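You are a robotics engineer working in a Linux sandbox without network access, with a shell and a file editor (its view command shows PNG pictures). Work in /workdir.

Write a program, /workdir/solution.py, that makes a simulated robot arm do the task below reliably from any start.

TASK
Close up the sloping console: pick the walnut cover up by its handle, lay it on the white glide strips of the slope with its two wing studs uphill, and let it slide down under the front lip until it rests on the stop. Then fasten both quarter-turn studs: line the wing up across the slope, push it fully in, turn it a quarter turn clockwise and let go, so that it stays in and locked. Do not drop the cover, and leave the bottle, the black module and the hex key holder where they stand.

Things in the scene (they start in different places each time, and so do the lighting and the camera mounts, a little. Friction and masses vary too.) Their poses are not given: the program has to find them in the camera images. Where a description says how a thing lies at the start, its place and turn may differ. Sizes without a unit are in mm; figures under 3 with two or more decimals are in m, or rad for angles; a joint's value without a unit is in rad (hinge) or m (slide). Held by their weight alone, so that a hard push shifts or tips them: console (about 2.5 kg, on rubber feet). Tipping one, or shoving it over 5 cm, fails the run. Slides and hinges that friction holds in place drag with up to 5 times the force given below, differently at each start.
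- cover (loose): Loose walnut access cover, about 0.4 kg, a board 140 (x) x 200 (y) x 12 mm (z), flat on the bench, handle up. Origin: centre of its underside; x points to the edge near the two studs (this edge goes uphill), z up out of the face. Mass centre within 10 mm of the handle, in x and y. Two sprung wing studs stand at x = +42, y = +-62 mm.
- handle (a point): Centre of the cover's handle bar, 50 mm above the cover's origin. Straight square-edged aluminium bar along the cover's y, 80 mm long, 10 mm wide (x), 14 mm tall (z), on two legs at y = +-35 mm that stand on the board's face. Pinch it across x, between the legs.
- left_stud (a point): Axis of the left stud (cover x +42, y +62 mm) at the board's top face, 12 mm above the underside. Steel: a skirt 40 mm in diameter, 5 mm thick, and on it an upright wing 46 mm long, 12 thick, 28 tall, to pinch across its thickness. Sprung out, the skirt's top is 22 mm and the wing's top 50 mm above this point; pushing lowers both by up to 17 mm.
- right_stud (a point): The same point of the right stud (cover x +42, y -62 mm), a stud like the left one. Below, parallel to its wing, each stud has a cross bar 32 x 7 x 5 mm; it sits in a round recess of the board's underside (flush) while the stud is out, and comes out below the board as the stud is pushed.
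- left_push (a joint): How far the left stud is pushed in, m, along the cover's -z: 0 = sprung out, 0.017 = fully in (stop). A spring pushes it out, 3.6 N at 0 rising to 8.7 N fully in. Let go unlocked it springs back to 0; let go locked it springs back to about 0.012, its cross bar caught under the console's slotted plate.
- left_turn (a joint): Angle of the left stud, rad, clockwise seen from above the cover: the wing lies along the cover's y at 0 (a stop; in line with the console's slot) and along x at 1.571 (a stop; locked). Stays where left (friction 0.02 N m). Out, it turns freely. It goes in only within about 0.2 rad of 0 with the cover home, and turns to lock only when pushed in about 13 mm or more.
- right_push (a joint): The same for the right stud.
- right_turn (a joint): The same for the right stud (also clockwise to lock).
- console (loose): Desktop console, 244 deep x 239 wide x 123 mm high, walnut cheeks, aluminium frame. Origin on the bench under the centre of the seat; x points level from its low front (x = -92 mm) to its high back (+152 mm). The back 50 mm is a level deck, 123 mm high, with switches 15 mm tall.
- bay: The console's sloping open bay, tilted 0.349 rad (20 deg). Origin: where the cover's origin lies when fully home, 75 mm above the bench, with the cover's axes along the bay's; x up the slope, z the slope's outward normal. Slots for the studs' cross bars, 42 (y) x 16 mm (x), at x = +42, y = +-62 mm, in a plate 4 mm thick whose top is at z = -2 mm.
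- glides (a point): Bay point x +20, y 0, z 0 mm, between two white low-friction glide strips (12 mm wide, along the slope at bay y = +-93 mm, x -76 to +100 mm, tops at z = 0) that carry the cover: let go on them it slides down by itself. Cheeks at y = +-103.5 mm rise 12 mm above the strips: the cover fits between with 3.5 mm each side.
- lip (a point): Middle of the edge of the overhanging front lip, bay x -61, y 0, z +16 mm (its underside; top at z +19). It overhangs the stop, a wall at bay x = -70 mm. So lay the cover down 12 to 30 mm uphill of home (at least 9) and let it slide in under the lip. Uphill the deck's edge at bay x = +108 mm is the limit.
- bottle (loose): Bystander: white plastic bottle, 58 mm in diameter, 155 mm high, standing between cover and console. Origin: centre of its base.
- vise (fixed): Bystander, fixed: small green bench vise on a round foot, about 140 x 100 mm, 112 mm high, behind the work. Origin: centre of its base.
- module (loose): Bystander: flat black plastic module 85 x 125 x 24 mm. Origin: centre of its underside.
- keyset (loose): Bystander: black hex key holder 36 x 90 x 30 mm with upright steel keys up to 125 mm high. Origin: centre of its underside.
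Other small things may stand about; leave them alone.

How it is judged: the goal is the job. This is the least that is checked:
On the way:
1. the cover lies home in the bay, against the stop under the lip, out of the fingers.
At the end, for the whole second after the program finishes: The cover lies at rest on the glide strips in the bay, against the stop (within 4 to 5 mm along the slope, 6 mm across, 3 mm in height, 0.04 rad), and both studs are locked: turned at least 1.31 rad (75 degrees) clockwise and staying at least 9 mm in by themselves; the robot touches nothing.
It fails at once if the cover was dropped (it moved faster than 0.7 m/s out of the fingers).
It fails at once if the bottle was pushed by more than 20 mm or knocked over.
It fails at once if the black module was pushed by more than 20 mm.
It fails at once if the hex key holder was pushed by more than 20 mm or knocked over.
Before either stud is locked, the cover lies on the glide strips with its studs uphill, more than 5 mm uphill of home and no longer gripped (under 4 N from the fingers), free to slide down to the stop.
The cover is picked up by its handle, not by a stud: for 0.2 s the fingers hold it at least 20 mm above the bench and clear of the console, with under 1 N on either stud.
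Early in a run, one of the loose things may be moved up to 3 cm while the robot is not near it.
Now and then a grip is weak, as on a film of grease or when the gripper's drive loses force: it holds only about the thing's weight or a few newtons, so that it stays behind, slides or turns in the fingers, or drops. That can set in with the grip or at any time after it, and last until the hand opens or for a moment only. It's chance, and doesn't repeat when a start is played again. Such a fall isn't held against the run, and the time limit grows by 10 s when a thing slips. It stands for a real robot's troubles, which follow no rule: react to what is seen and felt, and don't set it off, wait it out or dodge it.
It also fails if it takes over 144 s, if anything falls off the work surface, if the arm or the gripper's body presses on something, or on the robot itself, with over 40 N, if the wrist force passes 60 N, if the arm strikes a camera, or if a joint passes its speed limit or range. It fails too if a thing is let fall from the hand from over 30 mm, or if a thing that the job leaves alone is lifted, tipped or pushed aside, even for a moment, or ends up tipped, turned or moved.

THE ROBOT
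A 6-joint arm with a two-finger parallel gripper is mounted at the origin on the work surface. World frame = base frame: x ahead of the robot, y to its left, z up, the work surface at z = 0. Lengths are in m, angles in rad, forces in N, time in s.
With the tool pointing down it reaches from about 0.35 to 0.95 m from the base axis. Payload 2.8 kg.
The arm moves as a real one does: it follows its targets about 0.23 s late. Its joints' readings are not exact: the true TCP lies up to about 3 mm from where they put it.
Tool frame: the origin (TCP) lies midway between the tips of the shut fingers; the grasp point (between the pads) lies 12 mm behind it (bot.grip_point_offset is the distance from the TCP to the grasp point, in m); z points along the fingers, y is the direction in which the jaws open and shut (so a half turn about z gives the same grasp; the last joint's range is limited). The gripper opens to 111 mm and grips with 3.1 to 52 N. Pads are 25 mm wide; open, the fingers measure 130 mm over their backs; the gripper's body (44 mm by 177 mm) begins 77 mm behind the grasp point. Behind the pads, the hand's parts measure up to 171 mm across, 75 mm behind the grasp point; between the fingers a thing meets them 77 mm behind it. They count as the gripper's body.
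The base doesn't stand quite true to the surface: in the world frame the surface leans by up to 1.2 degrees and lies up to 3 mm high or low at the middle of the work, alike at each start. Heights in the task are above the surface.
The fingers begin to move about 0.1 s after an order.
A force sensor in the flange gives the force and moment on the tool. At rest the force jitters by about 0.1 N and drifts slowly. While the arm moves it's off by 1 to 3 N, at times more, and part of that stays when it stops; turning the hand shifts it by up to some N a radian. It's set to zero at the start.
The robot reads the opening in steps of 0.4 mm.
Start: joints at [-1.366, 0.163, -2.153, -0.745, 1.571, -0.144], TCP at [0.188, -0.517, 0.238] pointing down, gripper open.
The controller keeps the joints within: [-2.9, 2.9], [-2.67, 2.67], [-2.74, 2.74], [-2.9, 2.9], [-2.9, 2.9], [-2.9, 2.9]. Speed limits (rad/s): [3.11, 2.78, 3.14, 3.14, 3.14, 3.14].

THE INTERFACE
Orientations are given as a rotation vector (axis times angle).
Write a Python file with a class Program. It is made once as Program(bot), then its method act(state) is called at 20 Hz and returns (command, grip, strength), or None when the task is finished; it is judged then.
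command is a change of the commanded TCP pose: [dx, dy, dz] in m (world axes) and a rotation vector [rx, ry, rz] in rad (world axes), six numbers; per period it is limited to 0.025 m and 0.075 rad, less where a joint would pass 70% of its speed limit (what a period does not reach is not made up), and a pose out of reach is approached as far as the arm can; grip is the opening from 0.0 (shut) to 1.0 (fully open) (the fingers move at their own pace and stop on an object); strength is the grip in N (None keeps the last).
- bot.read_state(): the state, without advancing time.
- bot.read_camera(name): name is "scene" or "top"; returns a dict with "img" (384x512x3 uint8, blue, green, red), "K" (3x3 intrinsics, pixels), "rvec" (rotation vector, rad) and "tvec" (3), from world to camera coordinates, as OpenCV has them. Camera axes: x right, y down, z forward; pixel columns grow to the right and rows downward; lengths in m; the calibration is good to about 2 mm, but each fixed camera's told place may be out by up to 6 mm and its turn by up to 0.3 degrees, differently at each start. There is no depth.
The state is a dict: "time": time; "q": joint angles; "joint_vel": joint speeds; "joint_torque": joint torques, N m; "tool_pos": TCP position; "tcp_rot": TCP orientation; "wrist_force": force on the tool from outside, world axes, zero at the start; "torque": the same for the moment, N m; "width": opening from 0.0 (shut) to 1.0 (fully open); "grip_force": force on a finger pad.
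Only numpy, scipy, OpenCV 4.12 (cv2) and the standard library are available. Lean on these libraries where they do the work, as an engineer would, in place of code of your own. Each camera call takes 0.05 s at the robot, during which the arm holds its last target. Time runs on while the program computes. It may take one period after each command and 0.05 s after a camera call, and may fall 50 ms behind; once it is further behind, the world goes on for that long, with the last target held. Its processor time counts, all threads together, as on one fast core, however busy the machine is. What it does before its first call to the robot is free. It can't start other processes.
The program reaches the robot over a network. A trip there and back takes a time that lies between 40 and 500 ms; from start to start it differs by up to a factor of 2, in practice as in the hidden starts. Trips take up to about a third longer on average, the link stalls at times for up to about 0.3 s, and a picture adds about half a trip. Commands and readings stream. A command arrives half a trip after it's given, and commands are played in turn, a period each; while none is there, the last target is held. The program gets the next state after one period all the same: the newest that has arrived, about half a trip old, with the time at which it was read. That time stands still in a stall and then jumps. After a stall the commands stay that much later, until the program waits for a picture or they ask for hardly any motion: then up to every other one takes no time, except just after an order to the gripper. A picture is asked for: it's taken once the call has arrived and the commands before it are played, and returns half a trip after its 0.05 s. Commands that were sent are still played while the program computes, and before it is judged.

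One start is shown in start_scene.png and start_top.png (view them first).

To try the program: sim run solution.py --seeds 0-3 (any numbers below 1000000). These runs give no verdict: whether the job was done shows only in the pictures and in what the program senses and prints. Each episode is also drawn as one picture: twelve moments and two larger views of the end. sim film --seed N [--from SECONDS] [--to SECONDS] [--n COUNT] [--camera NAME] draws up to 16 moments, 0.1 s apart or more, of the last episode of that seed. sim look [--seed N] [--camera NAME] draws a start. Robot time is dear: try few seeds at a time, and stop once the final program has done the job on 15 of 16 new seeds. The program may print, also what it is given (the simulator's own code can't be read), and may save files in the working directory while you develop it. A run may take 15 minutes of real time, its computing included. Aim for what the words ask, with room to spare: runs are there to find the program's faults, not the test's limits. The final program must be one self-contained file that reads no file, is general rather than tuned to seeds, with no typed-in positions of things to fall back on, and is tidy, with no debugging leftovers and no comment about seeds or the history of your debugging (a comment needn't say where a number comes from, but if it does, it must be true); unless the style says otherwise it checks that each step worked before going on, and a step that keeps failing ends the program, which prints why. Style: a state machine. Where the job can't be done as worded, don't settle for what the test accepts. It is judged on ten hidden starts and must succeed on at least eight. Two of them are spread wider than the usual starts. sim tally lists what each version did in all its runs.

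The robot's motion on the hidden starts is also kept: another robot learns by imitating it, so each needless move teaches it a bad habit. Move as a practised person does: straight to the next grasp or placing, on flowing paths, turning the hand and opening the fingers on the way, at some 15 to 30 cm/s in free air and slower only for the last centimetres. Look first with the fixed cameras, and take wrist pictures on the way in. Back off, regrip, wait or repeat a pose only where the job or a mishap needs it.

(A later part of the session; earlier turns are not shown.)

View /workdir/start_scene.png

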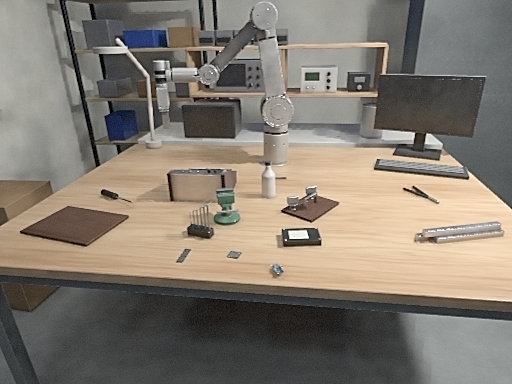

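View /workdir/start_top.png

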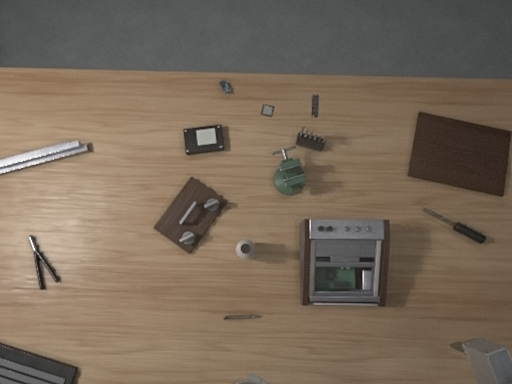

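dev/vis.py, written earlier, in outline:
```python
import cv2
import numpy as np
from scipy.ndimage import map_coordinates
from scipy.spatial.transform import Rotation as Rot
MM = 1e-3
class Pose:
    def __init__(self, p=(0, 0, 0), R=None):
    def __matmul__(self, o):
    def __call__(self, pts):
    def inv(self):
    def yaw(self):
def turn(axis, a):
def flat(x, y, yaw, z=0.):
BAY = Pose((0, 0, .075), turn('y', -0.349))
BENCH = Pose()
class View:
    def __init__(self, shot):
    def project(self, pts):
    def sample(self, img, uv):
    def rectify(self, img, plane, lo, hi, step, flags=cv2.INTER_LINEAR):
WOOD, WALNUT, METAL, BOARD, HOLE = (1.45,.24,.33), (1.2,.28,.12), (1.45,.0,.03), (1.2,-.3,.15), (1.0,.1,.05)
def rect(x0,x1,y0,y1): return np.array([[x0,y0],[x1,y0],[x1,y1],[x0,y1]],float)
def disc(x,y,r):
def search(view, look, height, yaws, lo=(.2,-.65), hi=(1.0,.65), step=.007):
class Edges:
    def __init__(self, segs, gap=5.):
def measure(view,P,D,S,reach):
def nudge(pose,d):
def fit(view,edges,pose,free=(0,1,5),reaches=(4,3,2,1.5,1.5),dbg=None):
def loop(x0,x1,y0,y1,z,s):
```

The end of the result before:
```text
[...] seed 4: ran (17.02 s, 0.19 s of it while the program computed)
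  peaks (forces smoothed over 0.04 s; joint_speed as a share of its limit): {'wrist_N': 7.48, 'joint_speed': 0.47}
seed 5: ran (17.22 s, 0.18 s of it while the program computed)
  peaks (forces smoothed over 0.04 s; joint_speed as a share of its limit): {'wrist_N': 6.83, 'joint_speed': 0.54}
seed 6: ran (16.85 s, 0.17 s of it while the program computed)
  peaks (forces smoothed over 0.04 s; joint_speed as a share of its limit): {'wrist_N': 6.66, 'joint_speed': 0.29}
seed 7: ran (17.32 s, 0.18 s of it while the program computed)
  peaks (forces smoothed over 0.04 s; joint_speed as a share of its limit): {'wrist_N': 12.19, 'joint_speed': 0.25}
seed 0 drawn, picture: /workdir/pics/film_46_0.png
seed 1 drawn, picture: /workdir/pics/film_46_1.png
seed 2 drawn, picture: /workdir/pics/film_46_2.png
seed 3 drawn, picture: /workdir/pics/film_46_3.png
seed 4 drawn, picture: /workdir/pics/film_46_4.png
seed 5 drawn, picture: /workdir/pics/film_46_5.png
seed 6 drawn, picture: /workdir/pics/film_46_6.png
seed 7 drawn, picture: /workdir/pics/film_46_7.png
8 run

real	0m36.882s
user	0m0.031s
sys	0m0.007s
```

```bash
cd /workdir; cat > dev/t4.py <<'E'
import pickle,glob
from vis import *
np.set_printoptions(suppress=True,linewidth=200,precision=3)
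ds=[pickle.load(open(f,'rb')) for f in sorted(glob.glob('data/c*.pkl'))]
for name,key in(('z','pre'),('z2','hover')):
  o=[]
  for log,P in ds:
    p=P[key];v=View(p['top']);c=v.project(p['st']['tool_pos']).astype(int)-[70,62]
    o.append(cv2.resize(v.img[c[1]:c[1]+125,c[0]:c[0]+140],None,fx=4.6,fy=4.6,interpolation=cv2.INTER_CUBIC))
    print(key,(p['st']['tool_pos']-p['cmd'][:3])*1e3,(p['st2']['tool_pos']-p['cmd'][:3])*1e3,p['st']['width']*111,p['st']['grip_force'],p['st']['q'][5],p['st']['wrist_force'],P['grip']['st']['wrist_force'],p['st2']['time']-p['st']['time'])
  o.append(o[0]*0)
  cv2.imwrite(f'dev/{name}.png',np.vstack([np.hstack(o[i*3:i*3+3]) for i in range(3)]))
log=ds[0][0]
k=[i for i,l in enumerate(log) if l[2]==0][0]
for st,x,g in log[k-5:k+70:2]: print(round(st['time'],2),x[:3]*1e3,st['tool_pos']*1e3,round(st['width']*111,1),round(st['grip_force'],1),st['wrist_force'],st['torque'])
E
python3 dev/t4.py
```

View /workdir/dev/z.png

View /workdir/dev/z2.png

```text
pre [ 0.453 -0.122  1.17 ] [0.209 0.015 0.636] 49.892979452054796 0.0 0.8158161753633882 [-0.335 -0.212  0.489] [-2.144  0.346  5.976] 0.5999999999999996
pre [ 0.458 -0.646  1.589] [ 0.092 -0.422  0.613] 49.892979452054796 0.0 -1.2544308917722222 [-11.092 -11.702   0.202] [-14.634 -10.446   6.459] 0.8666999999999998
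pre [ 0.336 -0.438  1.178] [ 0.091 -0.433  0.632] 49.892979452054796 0.0 -1.5402391319054578 [-2.901 -2.137  0.265] [-5.827 -3.152  6.524] 0.7416999999999998
pre [ 0.483 -0.281  1.563] [ 0.092 -0.421  0.627] 49.892979452054796 0.0 -1.740882428754476 [-8.044  9.294  0.783] [-10.724   7.815   6.324] 0.7832999999999997
pre [ 0.305 -0.613  1.281] [ 0.103 -0.43   0.652] 49.892979452054796 0.0 1.9326097273955694 [1.644 5.986 0.804] [-1.044  5.267  6.577] 0.5249999999999995
pre [ 0.535 -0.04   1.76 ] [-0.008 -0.17   0.649] 49.892979452054796 0.0 1.3553687636736378 [-0.163 -0.619  0.326] [-0.984 -0.923  7.184] 0.5917000000000003
pre [ 0.388 -0.622  1.346] [ 0.102 -0.427  0.626] 49.892979452054796 0.0 -1.583575725377545 [-7.225 -7.571  0.872] [-9.992 -6.03   6.338] 0.6916000000000002
pre [ 0.591 -0.001  1.922] [-0.019 -0.075  0.635] 49.892979452054796 0.0 -0.9148536374482367 [-6.62  -0.457  0.613] [-10.425  -1.494  10.351] 0.7416999999999998
hover [ 0.533 -0.34   1.786] [ 0.087 -0.409  0.633] 9.97859589041096 30.01117765903473 2.1684067203838655 [-0.192 -1.183 -3.685] [-2.144  0.346  5.976] 0.6916999999999991
hover [0.234 0.3   1.72 ] [-0.087  0.065  0.605] 9.97859589041096 29.99515861272812 -1.0654211737035184 [ -8.354 -15.946  -6.81 ] [-14.634 -10.446   6.459] 0.8417000000000012
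hover [ 0.358 -0.499  1.397] [ 0.098 -0.43   0.637] 9.97859589041096 30.004048347473145 -2.191918073747635 [-2.198 -2.703 -6.177] [-5.827 -3.152  6.524] 0.7666000000000004
hover [ 0.374 -0.626  1.661] [ 0.09  -0.428  0.625] 9.97859589041096 29.888876080513 -2.4293109280086482 [-8.704 10.322 -4.191] [-10.724   7.815   6.324] 0.8249999999999993
hover [ 0.167 -0.08   1.272] [ 0.012 -0.246  0.653] 9.97859589041096 30.011931359767914 -0.9526695505095185 [ 8.109  2.74  -3.379] [-1.044  5.267  6.577] 0.5334000000000003
hover [ 0.475 -0.456  1.847] [ 0.086 -0.438  0.639] 9.97859589041096 29.835384786128998 -2.2027260692107435 [-1.739 -7.082 -5.071] [-0.984 -0.923  7.184] 0.625
hover [ 0.347 -0.159  1.688] [ 0.107 -0.408  0.631] 9.97859589041096 30.00898540019989 -1.0000287792690652 [-5.669 -8.666 -5.382] [-9.992 -6.03   6.338] 0.7584
hover [ 0.907 -0.324  2.492] [ 0.12  -0.434  0.67 ] 9.97859589041096 30.009032785892487 -1.922863865571555 [-6.586 -1.518 -5.928] [-10.425  -1.494  10.351] 0.6334000000000017
6.95 [ 554.62  -143.373   37.208] [ 555.735 -144.161   91.036] 49.9 0.0 [-0.044  0.093  0.588] [-0.007  0.006 -0.005]
7.08 [ 554.61  -143.362   36.263] [ 555.831 -144.19    88.253] 49.9 0.0 [ 0.08  -0.437 -0.092] [ 0.002 -0.016  0.02 ]
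7.17 [ 554.609 -143.361   36.207] [ 555.625 -144.113   82.874] 49.9 0.0 [0.24  0.122 0.688] [-0.003 -0.002  0.006]
7.28 [ 554.609 -143.361   36.207] [ 555.386 -144.014   73.982] 49.9 0.0 [-0.343 -1.048  1.73 ] [-0.008  0.009  0.01 ]
7.38 [ 554.609 -143.361   36.207] [ 554.956 -143.831   64.193] 49.9 0.0 [-0.26  -0.057 -0.085] [-0.005  0.003 -0.007]
7.48 [ 554.609 -143.361   36.207] [ 554.559 -143.666   54.565] 49.9 0.0 [-0.085 -0.51  -0.361] [-0.009 -0.029 -0.002]
7.58 [ 554.609 -143.361   36.207] [ 554.078 -143.458   46.366] 49.9 0.0 [ 0.713 -0.671  0.907] [-0.003 -0.002  0.004]
7.68 [ 554.609 -143.361   36.207] [ 553.69  -143.31    40.732] 49.9 0.0 [ 0.135 -1.406 -0.237] [-0.002 -0.004  0.007]
7.78 [ 554.609 -143.361   36.207] [ 553.667 -143.305   38.184] 49.9 0.0 [-0.277  0.478 -0.601] [-0.018 -0.012 -0.005]
7.88 [ 554.609 -143.361   36.207] [ 553.942 -143.414   37.443] 45.1 0.0 [-0.25  -0.479 -0.195] [-0.002 -0.01   0.014]
8.0 [ 554.609 -143.361   36.207] [ 554.224 -143.516   37.403] 30.7 0.0 [ 0.228 -0.616  0.168] [ 0.004 -0.003  0.016]
8.06 [ 554.609 -143.361   36.207] [ 554.239 -143.533   37.303] 23.5 0.0 [ 0.08  -0.343  0.38 ] [-0.006 -0.     0.006]
8.14 [ 554.609 -143.361   36.207] [ 554.117 -143.515   37.025] 13.2 0.5 [-1.324 -1.304  1.096] [-0.129  0.204  0.017]
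8.22 [ 554.609 -143.361   36.207] [ 554.215 -143.451   36.942] 10.0 30.0 [-1.754  0.077  3.064] [0.121 0.291 0.023]
8.26 [ 554.609 -143.361   36.207] [ 554.24  -143.446   36.933] 10.0 30.0 [-1.857  0.362  3.792] [0.134 0.338 0.03 ]
8.36 [ 554.611 -143.363   36.356] [ 554.289 -143.471   36.944] 10.0 30.0 [-2.342  0.429  5.393] [0.161 0.4   0.021]
10.03 [ 554.637 -143.394   38.876] [ 554.295 -143.486   36.941] 10.0 30.0 [-2.256  0.387  6.27 ] [0.163 0.416 0.024]
10.14 [ 554.731 -143.504   47.912] [ 554.304 -143.477   36.944] 10.0 30.0 [-2.16   0.49   5.877] [0.173 0.419 0.021]
10.24 [ 554.914 -143.719   65.539] [ 554.293 -143.474   36.938] 10.0 30.0 [-2.093  0.412  6.053] [0.184 0.434 0.012]
10.34 [ 555.166 -144.014   89.683] [ 554.296 -143.481   36.935] 10.0 30.0 [-2.37   0.275  6.183] [0.179 0.43  0.019]
10.44 [ 555.441 -144.337  116.197] [ 554.292 -143.475   36.933] 10.0 30.0 [-1.942  0.372  5.996] [0.164 0.43  0.022]
10.54 [ 555.719 -144.663  142.86 ] [ 554.306 -143.485   36.945] 10.0 30.0 [-2.217  0.297  5.837] [0.177 0.429 0.027]
10.62 [ 555.996 -144.988  169.524] [ 554.302 -143.48    36.94 ] 10.0 30.0 [-2.088  0.455  6.055] [0.175 0.431 0.018]
10.72 [ 556.314 -144.523  195.342] [ 554.135 -143.409   37.01 ] 10.0 30.0 [-0.058  0.131 -5.14 ] [-0.01  -0.012 -0.002]
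10.82 [ 556.802 -139.896  216.761] [ 552.449 -142.717   39.654] 10.0 30.0 [-0.441 -1.279 -6.454] [-0.008  0.041  0.017]
10.92 [ 557.457 -127.603  230.224] [ 553.672 -143.224   52.643] 10.0 30.0 [ 0.062 -0.621 -3.945] [-0.056 -0.05   0.009]
11.03 [ 557.978 -107.37   235.732] [ 553.725 -143.244   71.943] 10.0 30.0 [-0.119 -0.226 -5.347] [-0.04  -0.044  0.016]
11.13 [557.875 -82.307 236.84 ] [ 552.683 -142.809   92.23 ] 10.0 30.0 [-1.01   0.741 -6.122] [-0.01   0.055  0.011]
11.22 [556.745 -55.697 237.103] [ 553.809 -143.28   115.304] 10.0 30.0 [ 0.119 -1.115 -4.04 ] [-0.027 -0.005  0.005]
11.32 [554.408 -28.435 237.367] [ 554.843 -143.712  139.623] 10.0 30.0 [-1.704 -1.121 -4.653] [-0.026 -0.01   0.02 ]
11.35 [550.754  -0.677 237.63 ] [ 555.109 -143.823  148.472] 10.0 30.0 [-1.662 -0.565 -6.403] [-0.03  -0.027 -0.009]
11.45 [545.691  27.39  237.893] [ 555.682 -144.053  174.555] 10.0 30.0 [ 0.528 -0.017 -3.367] [-0.036 -0.015  0.014]
11.56 [539.156  55.552 238.157] [ 555.62  -143.71   200.074] 10.0 30.0 [ 0.618 -1.539 -4.291] [-0.189  0.017  0.012]
11.74 [531.116  83.575 238.42 ] [ 558.666 -125.499  229.733] 10.0 30.0 [ 1.82  -0.655 -0.471] [-0.23  -0.21  -0.013]
11.82 [521.577 111.215 238.683] [ 558.428 -108.759  234.25 ] 10.0 30.0 [-0.493 -2.74  -3.99 ] [-0.056  0.136  0.015]
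11.93 [510.585 138.225 238.947] [557.841 -85.077 236.198] 10.0 30.0 [-0.228 -0.805 -3.588] [-0.042  0.1    0.01 ]
12.05 [498.224 164.365 239.21 ] [556.449 -52.134 237.108] 10.0 30.0 [-0.093 -1.218 -4.437] [-0.015  0.137  0.018]
12.15 [484.708 189.297 239.365] [554.022 -24.661 237.502] 10.0 30.0 [ 1.053  0.32  -5.312] [0.007 0.189 0.009]
```

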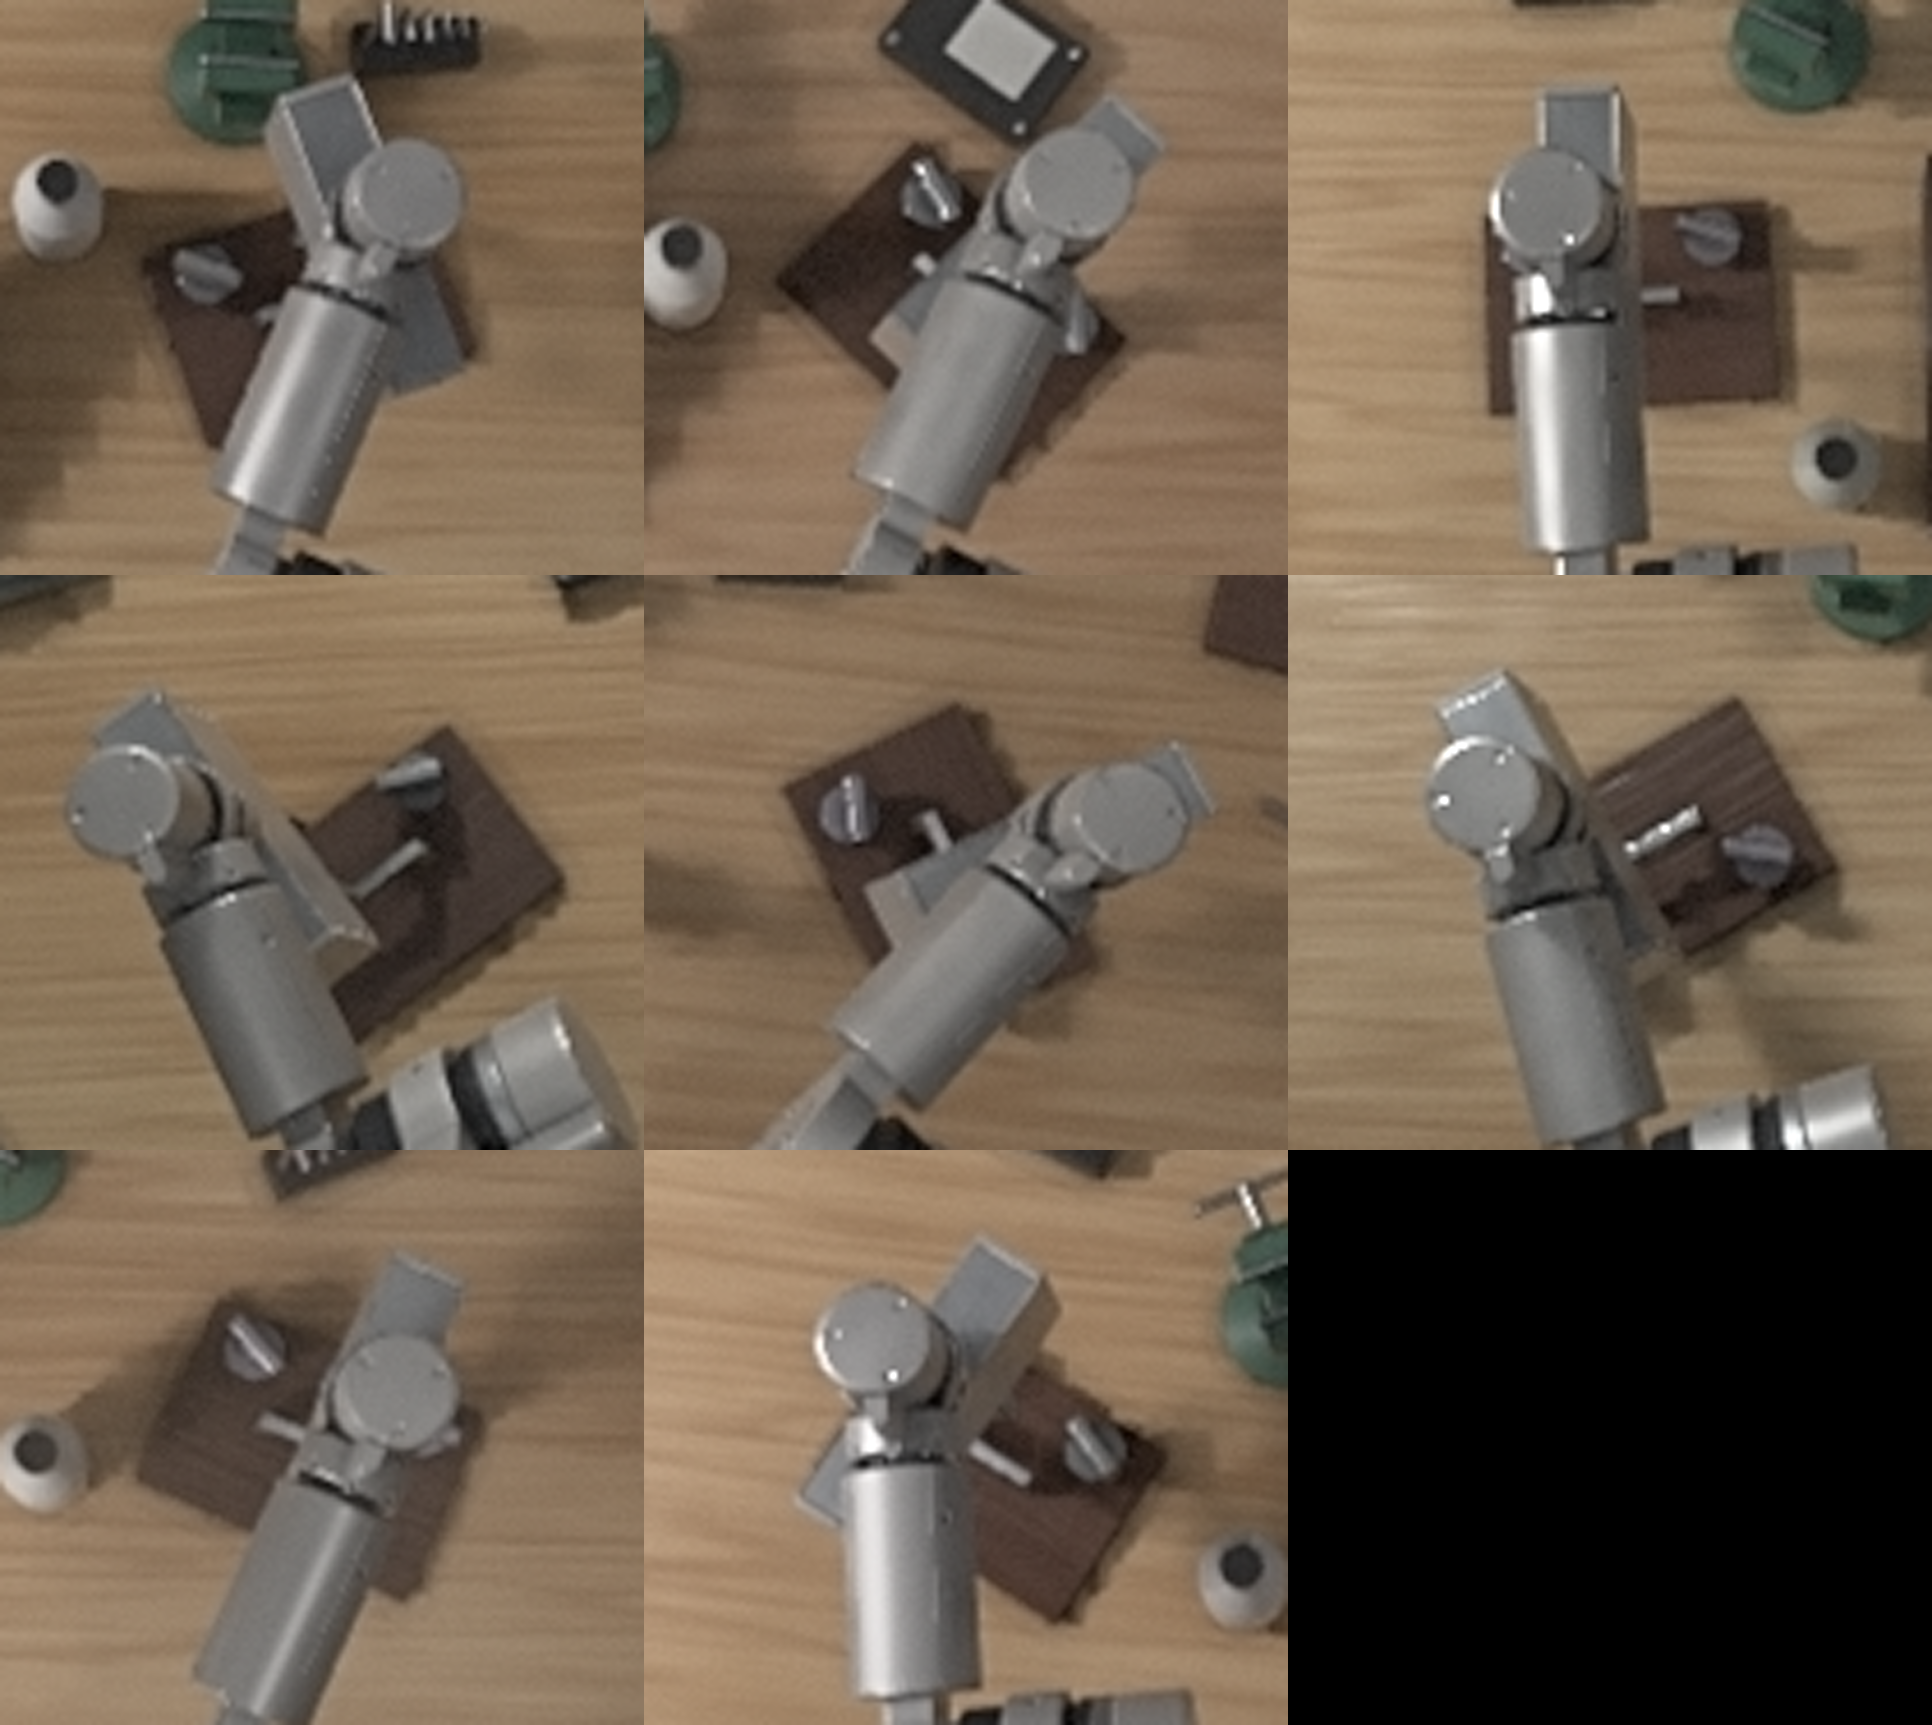

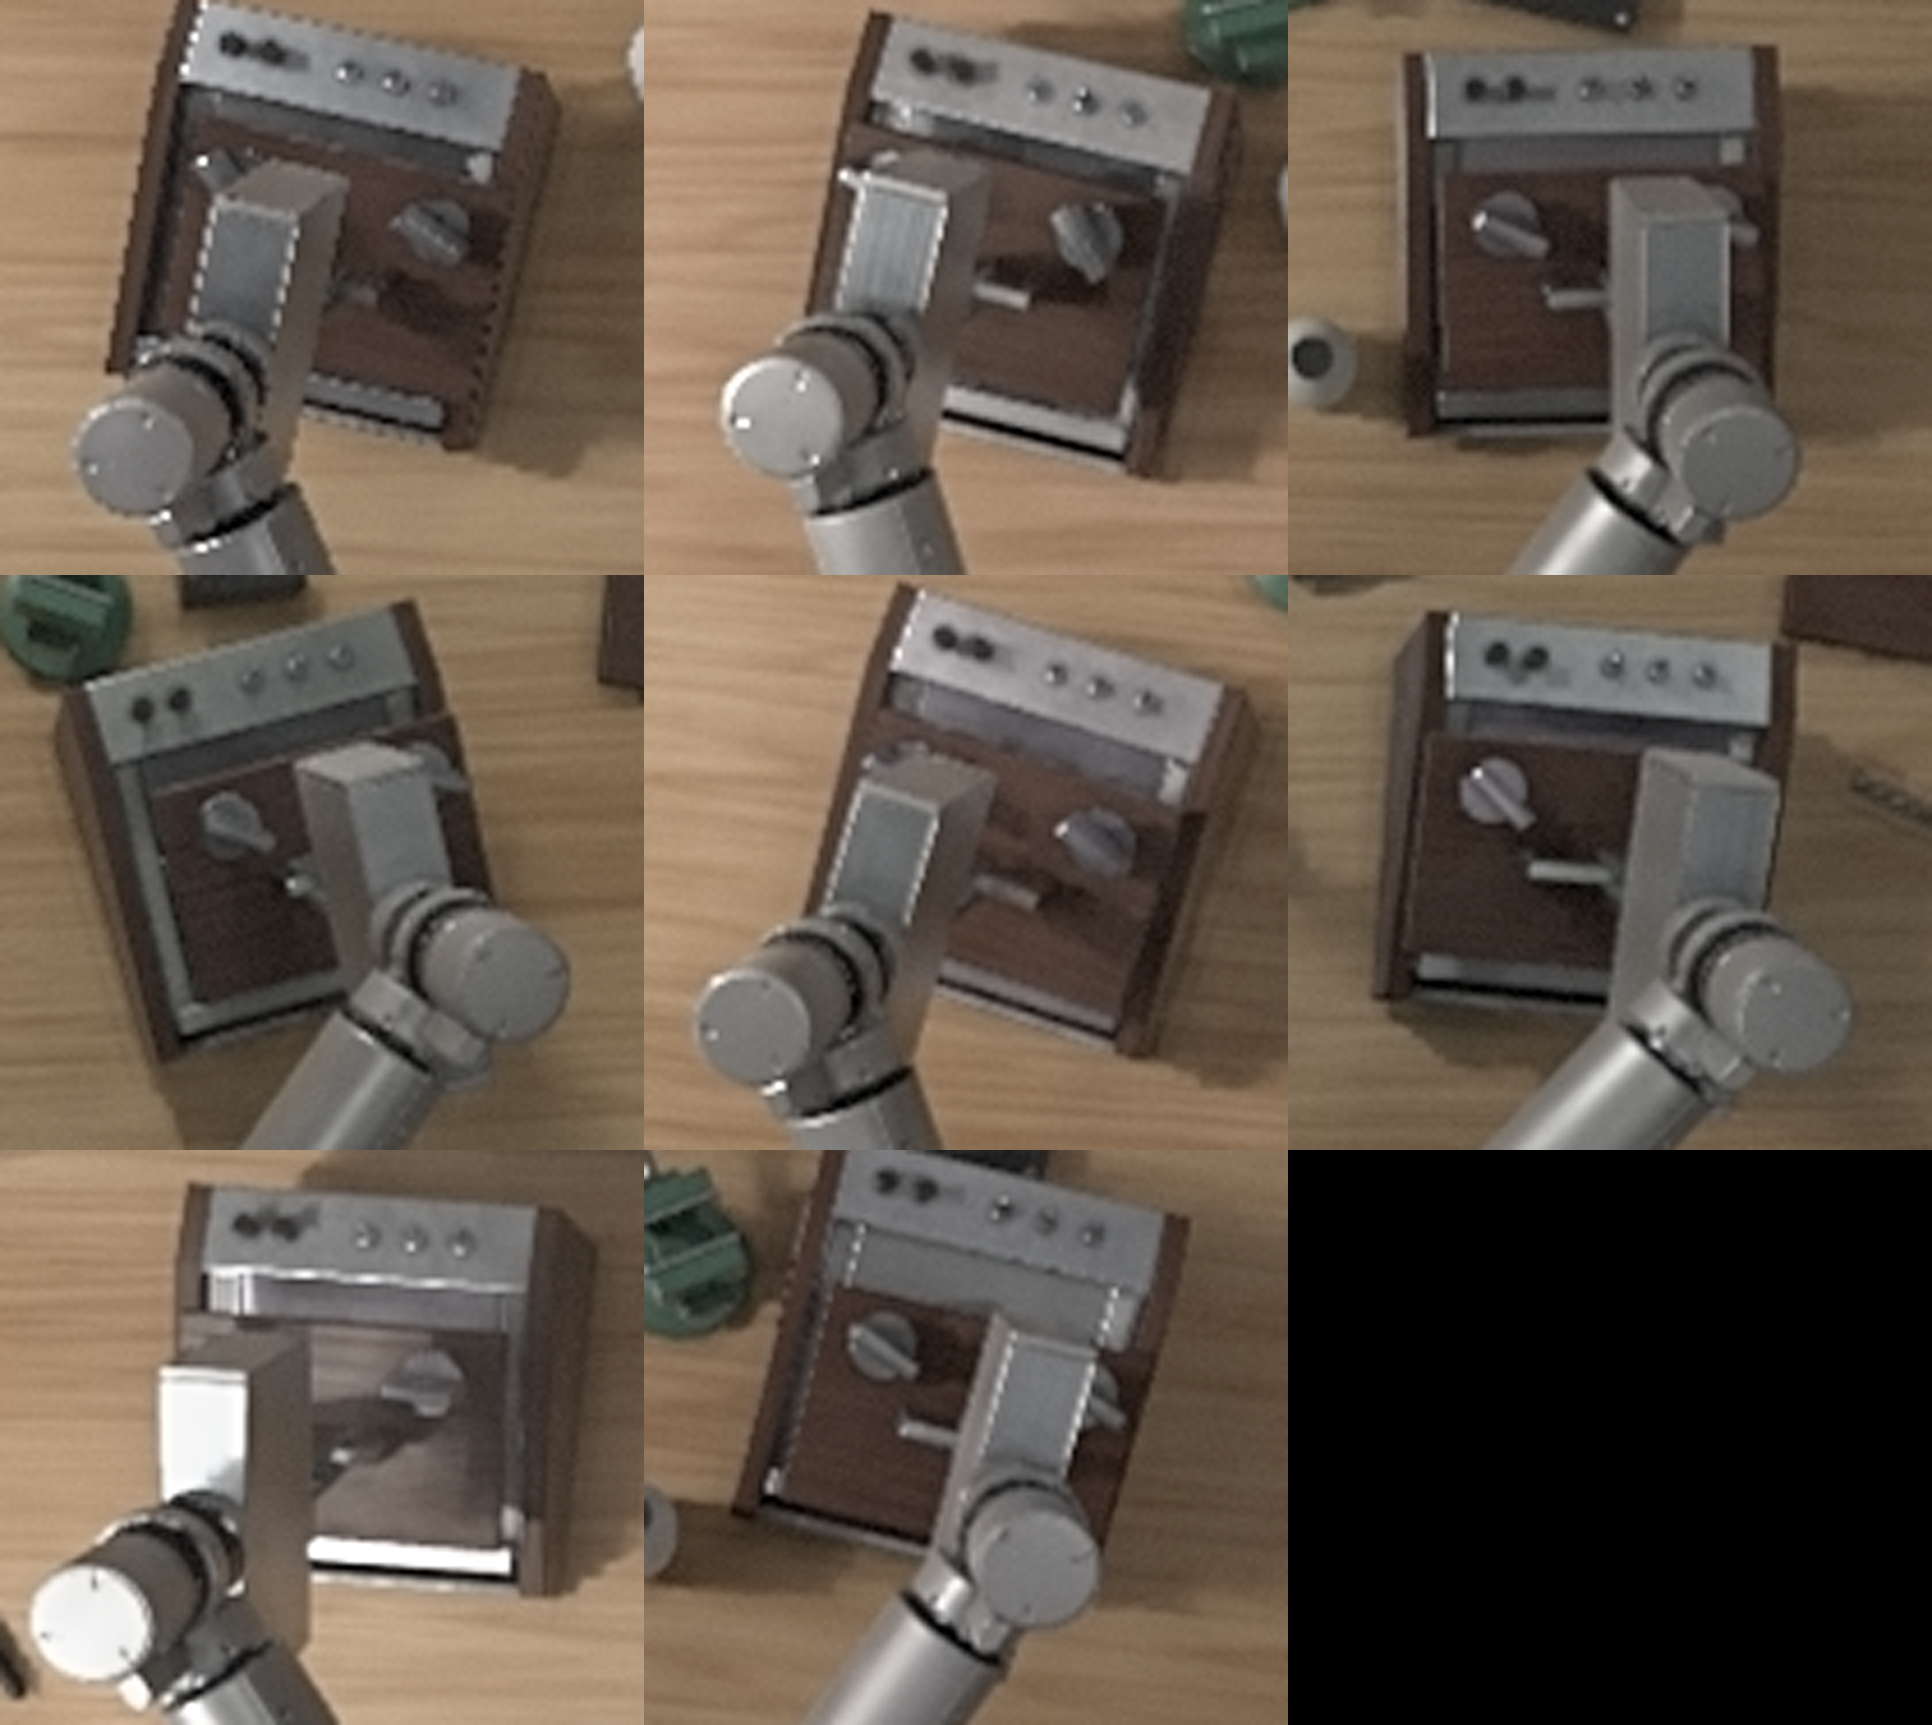

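```bash
cd /workdir; cat > dev/head.py <<'E'
"""Close the sloping console: lay its cover in the bay and lock both quarter-turn studs.

Poses come from fitting outlines to pictures of the top camera.  The hand is fitted in
the same pictures, which cancels the errors of the camera mount and of the joints.
The arm is stiff and its readings come late, so every contact is made with a light
grip: the pads slide before the force can grow.  Program is the state machine.
"""
from collections import deque

import cv2
import numpy as np
from scipy.ndimage import map_coordinates
from scipy.spatial.transform import Rotation

cv2.setNumThreads(1)

MM = 1e-3
PERIOD = 0.05


# ------------------------------------------------------------------ geometry

class Pose:
    """A rigid frame; `a @ b` chains frames and `a(points)` maps points out of it."""

    def __init__(self, p=(0, 0, 0), rotvec=(0, 0, 0), R=None):
        self.p = np.array(p, float)
        self.R = cv2.Rodrigues(np.array(rotvec, float))[0] if R is None else R

    def __matmul__(self, other):
        return Pose(self(other.p), R=self.R @ other.R)

    def __call__(self, points):
        return np.asarray(points) @ self.R.T + self.p

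    def inv(self):
        return Pose(-self.R.T @ self.p, R=self.R.T)

    def moved(self, by):
        return Pose(self.p + by, R=self.R)

    @property
    def rotvec(self):
        return cv2.Rodrigues(self.R)[0].ravel()

    @property
    def yaw(self):
        return np.arctan2(self.R[1, 0], self.R[0, 0])


def at(x=0, y=0, z=0, yaw=0):
    """A frame at (x, y, z) mm, turned by yaw about z."""
    return Pose(np.array([x, y, z]) * MM, (0, 0, yaw))


def wrap(angle):
    return (angle + np.pi) % (2 * np.pi) - np.pi


def box(x0, x1, y0, y1, *heights):
    """Corners of a rectangle at each height, counter-clockwise; mm in, m out."""
    return MM * np.array([(x, y, z) for z in heights
                          for x, y in ((x0, y0), (x1, y0), (x1, y1), (x0, y1))])


def ring(x, y, radius, *heights):
    """Points on a circle at each height, counter-clockwise; mm in, m out."""
    return MM * np.array([(x + radius * np.cos(a), y + radius * np.sin(a), z)
                          for z in heights for a in np.arange(24) * np.pi / 12])


# The work surface in the base frame, from touching it with the fingertips.
BENCH = Pose((0, 0, 0.009), (0.0122, 0.0104, 0))
BAY = Pose((0, 0, 0.075), (0, -0.349, 0))       # in the console's frame
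STUD_X, STUD_Y = 42, 62                         # mm, in the cover's frame
WING_TOP = 62                                   # mm, stud out
STUD_STROKE, STUD_CAUGHT = 17, 12               # mm in: at the stop, locked and let go

# The "hand" frame sits at the TCP with z up the fingers and x across the jaws.
TOOL_IN_HAND = Pose(rotvec=np.pi * np.array([1, 1, 0]) / np.sqrt(2))
SHOULDER_HEIGHT, ARM_OFFSET, LINKS, WRIST_TO_TCP = 0.297, 0.079, (0.416, 0.351, 0.219), 0.232
FULL_OPENING = 111                              # mm


def hand_of(state):
    return Pose(state["tool_pos"], state["tcp_rot"]) @ TOOL_IN_HAND.inv()


def arm_joints(q):
    """Centres of the shoulder, the elbow, the fourth joint and the wrist."""
    pitch = np.cumsum([q[1], -q[2], q[3]])
    links = np.c_[np.sin(pitch), np.zeros(3), np.cos(pitch)] * np.array(LINKS)[:, None]
    chain = np.cumsum(np.vstack([(0, ARM_OFFSET, SHOULDER_HEIGHT), links]), axis=0)
    return at(yaw=q[0])(chain)


# -------------------------------------------------------------------- vision

class View:
    """One picture with its calibration."""

    def __init__(self, shot):
        self.K = shot["K"]
        self.camera = Pose(shot["tvec"], shot["rvec"])
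        self.bgr = shot["img"].astype(np.float32)
        self.lab = cv2.cvtColor(self.bgr / 255, cv2.COLOR_BGR2Lab) * np.float32([1, 2, 2])

    def project(self, points):
        q = self.camera(points) @ self.K.T
        return q[..., :2] / q[..., 2:]

    def colour(self, uv):
        uv = uv.astype(np.float32)
        return cv2.remap(self.lab, uv, None, cv2.INTER_LINEAR, borderMode=cv2.BORDER_REPLICATE)

    def plan(self, plane, low, high, step):
        """Log brightness and colour ratios on a plane; columns run along its x, rows along y."""
        b, g, r = cv2.split(np.log(cv2.GaussianBlur(self.bgr, (0, 0), 1) + 6))
        c = self.camera @ plane
        warp = self.K @ np.c_[c.R[:, :2] * step, c([*low, 0])]
        size = tuple(int(n) for n in np.subtract(high, low) / step)
        return cv2.warpPerspective(cv2.merge([0.3 * g, r - g, g - b]), warp, size,
                                   flags=cv2.INTER_LINEAR | cv2.WARP_INVERSE_MAP,
                                   borderMode=cv2.BORDER_REPLICATE)

    def shade(self, solids, margin=1):
        """Mask of the pixels that convex solids (point sets) cover."""
        mask = np.zeros(self.bgr.shape[:2], np.uint8)
        for points in solids:
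            hull = cv2.convexHull(np.round(self.project(points) * 8).astype(np.int32))
            cv2.fillConvexPoly(mask, hull, 1, shift=3)
        return cv2.dilate(mask, np.ones((2 * margin + 1,) * 2, np.uint8))


def inside(mask, uv):
    return map_coordinates(mask, [uv[..., 1], uv[..., 0]], order=0, cval=1) > 0


DARK, ANY, BRIGHT = -1, 0, 1


def line(a, b, left, spacing=4 * MM):
    """Edge samples from a to b, as rows of point, direction and how its left side looks."""
    a, b = np.asarray(a), np.asarray(b)
    length = np.linalg.norm(b - a)
    n = max(1, round(length / spacing))
    points = a + (b - a) * ((np.arange(n) + 0.5) / n)[:, None]
    return np.c_[points, np.tile([*(b - a) / length, left], (n, 1))]


def outline(view, pose, solid, looks, behind=None):
    """Edge samples on a convex solid's silhouette, less those in the mask `behind`."""
    uv = view.project(pose(solid)).astype(np.float32)
    corners = solid[cv2.convexHull(uv, clockwise=True, returnPoints=False).ravel()]
    edges = np.vstack([line(a, b, looks) for a, b in zip(corners, np.roll(corners, -1, axis=0))])
    return edges if behind is None else edges[~inside(behind, view.project(pose(edges[:, :3])))]


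def edge_pixels(view, pose, edges):
    """Where the samples fall in the picture, their tangents and their left normals."""
    uv = view.project(pose(edges[:, :3]))
    along = view.project(pose(edges[:, :3] + edges[:, 3:6] * MM)) - uv
    along /= np.linalg.norm(along, axis=1, keepdims=True)
    return uv, along, np.c_[along[:, 1], -along[:, 0]]


def contrast(change, looks):
    """Strength of a colour change across an edge: signed where its sense is known."""
    return np.where(looks == ANY, np.linalg.norm(change, axis=-1), change[..., 0] * looks)


def align(view, pose, edges, hidden, span, yaws=(0,), step=2.5):
    """The best pose on a grid of +-span mm in the pose's own plane, at the given turns."""
    grid = np.arange(-span, span + step / 2, step)
    moves = np.c_[np.stack(np.meshgrid(grid, grid), -1).reshape(-1, 2), np.zeros(grid.size ** 2)] * MM
    centre = edges[:, :3].mean(axis=0)
    shifts = view.project(pose(centre + moves)) - view.project(pose(centre))
    best = []
    for yaw in yaws:
        uv, _, normal = edge_pixels(view, pose @ at(yaw=yaw), edges)
        uv = uv + shifts[:, None]
        strength = contrast(view.colour(uv + 0.8 * normal) - view.colour(uv - 0.8 * normal), edges[:, 6])
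        score = (np.tanh(strength / 14) * ~inside(hidden, uv)).sum(axis=1)
        best.append((score.max(), yaw, score.argmax()))
    _, yaw, index = max(best)
    return pose @ Pose(moves[index], (0, 0, yaw))


def find_edges(view, uv, along, normal, looks, reach):
    """Sub-pixel offset of the strongest edge along each normal, and a weight for it."""
    s = np.arange(-reach - 0.75, reach + 0.76, 0.25)
    across = uv[:, None] + normal[:, None] * s[:, None]
    profile = (view.colour(across + 0.5 * along[:, None]) + view.colour(across - 0.5 * along[:, None])) / 2
    strength, s = contrast(profile[:, 4:] - profile[:, :-4], looks[:, None]), s[2:-2]
    index = np.argmax((strength * np.exp(-0.5 * (s / reach) ** 2))[:, 1:-1], axis=1) + 1
    peak = strength[np.arange(len(uv)), index]
    crest = np.maximum(strength - 0.6 * peak[:, None], 0) * (abs(s - s[index, None]) < 1.1)
    offset = crest @ s / (crest.sum(axis=1) + 1e-9)
    found = (peak > 2.5) & (peak >= np.maximum(strength[:, 0], strength[:, -1]))
    return offset, found * np.minimum(peak / 7, 1)


SLIDE, SLIDE_AND_TURN = [0, 1], [0, 1, 5]


def refine(view, pose, edges, hidden, free=SLIDE_AND_TURN, reaches=(2.5, 2, 1.5, 1.5)):
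    """Robust edge fit of the free pose components; also the share of edges that agree."""
    edges = edges[~inside(hidden, view.project(pose(edges[:, :3])))]
    if len(edges) < 20:
        return pose, 0.0
    for reach in reaches:
        uv, along, normal = edge_pixels(view, pose, edges)
        offset, trust = find_edges(view, uv, along, normal, edges[:, 6], reach)
        nudged = [pose @ Pose(d[:3], d[3:]) for d in np.eye(6)[free] * 1e-4]
        slopes = np.array([((view.project(p(edges[:, :3])) - uv) * normal).sum(axis=1) / 1e-4
                           for p in nudged]).T
        change = np.zeros(6)
        for _ in range(5):
            weight = np.sqrt(trust / (1 + ((offset - slopes @ change[free]) / (0.3 * reach)) ** 2))
            change[free] = np.linalg.lstsq(slopes * weight[:, None], offset * weight, rcond=1e-3)[0]
        pose = pose @ Pose(change[:3], change[3:])
    return pose, np.mean((abs(offset - slopes @ change[free]) < 0.7) & (trust > 0))

E
cat > dev/cal.py <<'E'
import pickle,glob,sys
from head import *
import vis
np.set_printoptions(suppress=True,linewidth=200,precision=2)
ds=[pickle.load(open(f,'rb'))[1] for f in sorted(glob.glob('data/c*.pkl'))]
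def links(q):
    j=arm_joints(q); ball=Rotation.create_group('I').apply([.6,.8,0])
    knuckle=j[3]+(j[2]-j[3])*.14
    return [np.vstack([j[2]+ball*.036,knuckle+ball*.036]),np.vstack([j[1]+ball*.1,j[2]+ball*.085])]
par=np.array([88.5,22,90,165,30,280.])
def parts(p): return box(-p[0],p[0],-p[1],p[1],p[2],p[3]),ring(0,0,p[4],p[5]),ring(0,0,36,p[3],p[5]-50)
poses={}
for it in range(8):
  H=np.eye(6)*1e-2;g=np.zeros(6);ims=[];S=[]
  for i,P in enumerate(ds):
    for key in('pre','grip','hover'):
     for cam in('top','scene'):
      v=View(P[key][cam]);st=P[key]['st' if cam=='top' else 'st2'];h=hand_of(st)
      d=poses.get((i,key,cam),np.zeros(3));hp=h.moved(d)
      body,cap,neck=parts(par)
      L=[l+d for l in links(st['q'])]
      m1=v.shade(L+[hp(cap),hp(neck)],1); m2=v.shade(L[:1],1)
      e=outline(v,hp,body,ANY,m1)
      if cam=='top': e=np.vstack([e,outline(v,hp,cap,ANY,m2|v.shade([hp(body)],0)*0)])
      if it==0 and cam=='top':
          hp=align(v,hp,e,m1*0,15,step=1.5);d=hp.p-h.p
      uv,al,n=edge_pixels(v,hp,e);off,w=find_edges(v,uv,al,n,e[:,6],2.5 if it<4 else 1.5)
      w=w/(1+(off/.7)**2)/.5**2/4
      X=e[:,:3]/MM;isb=X[:,2]<par[3]+1;u=(X[:,2]-par[2])/(par[3]-par[2])
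      dX=np.zeros((6,len(X),3));dX[0,:,0]=isb*X[:,0]/par[0];dX[1,:,1]=isb*X[:,1]/par[1];dX[2,:,2]=isb*(1-u);dX[3,:,2]=isb*u
      dX[4,:,:2]=(~isb)[:,None]*X[:,:2]/par[4];dX[5,:,2]=~isb
      J=np.array([((v.project(hp((X+k)*MM))-uv)*n).sum(1) for k in dX]).T
      B=np.array([((v.project(hp(X*MM)+k*MM)-uv)*n).sum(1) for k in np.eye(3)]).T
      Hb=B.T@(B*w[:,None])+np.eye(3)/6**2; gb=B.T@(w*off)-d/MM/6**2; C=J.T@(B*w[:,None])
      H+=J.T@(J*w[:,None])-C@np.linalg.solve(Hb,C.T); g+=J.T@(w*off)-C@np.linalg.solve(Hb,gb)
      S.append(((i,key,cam),d,Hb,gb,C))
      if it==7 and i<6 and key!='grip':
        c=v.project(hp([0,0,.15])).astype(int)-45;im=cv2.resize(v.bgr[c[1]:c[1]+90,c[0]:c[0]+90],None,fx=3.6,fy=3.6,interpolation=cv2.INTER_CUBIC)
        for a in uv: cv2.circle(im,tuple(((a-c+.5)*3.6).astype(int)),0,(0,255,0))
        ims.append(im)
  dp=np.linalg.solve(H,g);par+=dp;print(par)
  for k,d,Hb,gb,C in S: poses[k]=d+np.linalg.solve(Hb,gb-C.T@dp)*MM
print(np.sqrt(np.diag(np.linalg.inv(H))))
for i in range(8): print([poses[i,k,c]*1e3 for c in('top','scene') for k in('pre','grip','hover')])
cv2.imwrite('dev/z.png',np.vstack([np.hstack(ims[k::4]) for k in range(4)]))
E
python3 dev/cal.py
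```

View /workdir/dev/z.png

```text
[ 88.07  22.07  92.26 169.25  29.18 284.11]
[ 87.97  22.07  92.95 171.74  28.61 287.04]
[ 87.94  22.07  93.64 173.44  28.1  289.62]
[ 87.95  22.08  94.14 174.76  27.71 291.53]
[ 87.94  22.1   94.49 175.91  27.44 292.91]
[ 87.91  22.1   94.73 177.16  27.31 293.62]
[ 87.89  22.07  94.84 178.23  27.23 294.  ]
[ 87.91  22.05  94.92 179.12  27.17 294.22]
[0.18 0.1  1.16 1.15 0.13 1.15]
[array([ 5.69, -0.71,  7.1 ]), array([ 5.21, -0.66,  5.98]), array([ 7.89, -2.2 ,  5.96]), array([ 0.93,  3.18, -3.92]), array([ 0.18,  3.3 , -4.72]), array([ 2.38,  2.58, -4.78])]
[array([3.61, 0.01, 2.36]), array([ 3.42, -0.02,  0.23]), array([ 6.51, -0.73,  6.04]), array([-2.84,  0.51, -1.02]), array([-4.12,  0.44,  0.  ]), array([ 1.43, -1.02, -3.59])]
[array([ 0.49, -4.4 , -0.79]), array([ 0.48, -3.19, -3.09]), array([ 1.12, -3.04,  7.63]), array([-3.28, -2.75, -3.23]), array([-3.29, -2.52, -2.88]), array([ 2.  , -0.82,  2.61])]
[array([-2.75,  5.27,  2.49]), array([-3.32,  5.07,  1.39]), array([-4.53,  7.02,  3.8 ]), array([ 1.74, -1.58, -4.79]), array([ 2.71, -1.68, -4.61]), array([-0.33, -6.3 ,  3.86])]
[array([-6.02, -0.72, -5.48]), array([-6.46, -0.16, -5.66]), array([-0.55, -1.08, -0.79]), array([ 1.15, -1.05,  6.59]), array([-6.97, -1.64,  3.35]), array([ 2.37, -2.83, -5.95])]
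[array([-0.5 , -2.65, -3.08]), array([-1.3 , -3.27, -2.48]), array([-0.68, -1.4 , -5.32]), array([-2.89, -4.17,  0.84]), array([-2.3 , -4.64,  0.49]), array([ 1.48, -4.08,  6.7 ])]
[array([-3.34, -3.53, -2.42]), array([-2.85, -3.02, -1.06]), array([-1.39, -3.79,  4.31]), array([-1.06, -4.68, -2.62]), array([ 1.44, -3.69, -0.75]), array([ 0.33, -3.96, -6.18])]
[array([-2.02, -3.82,  2.42]), array([-2.43, -3.98,  2.55]), array([-1.6 , -1.51,  1.16]), array([-2.58,  2.36,  2.42]), array([-2.15,  1.91,  2.2 ]), array([1.69, 3.65, 4.51])]
[ WARN:0@2.573] global loadsave.cpp:1063 imwrite_ Unsupported depth image for selected encoder is fallbacked to CV_8U.
```

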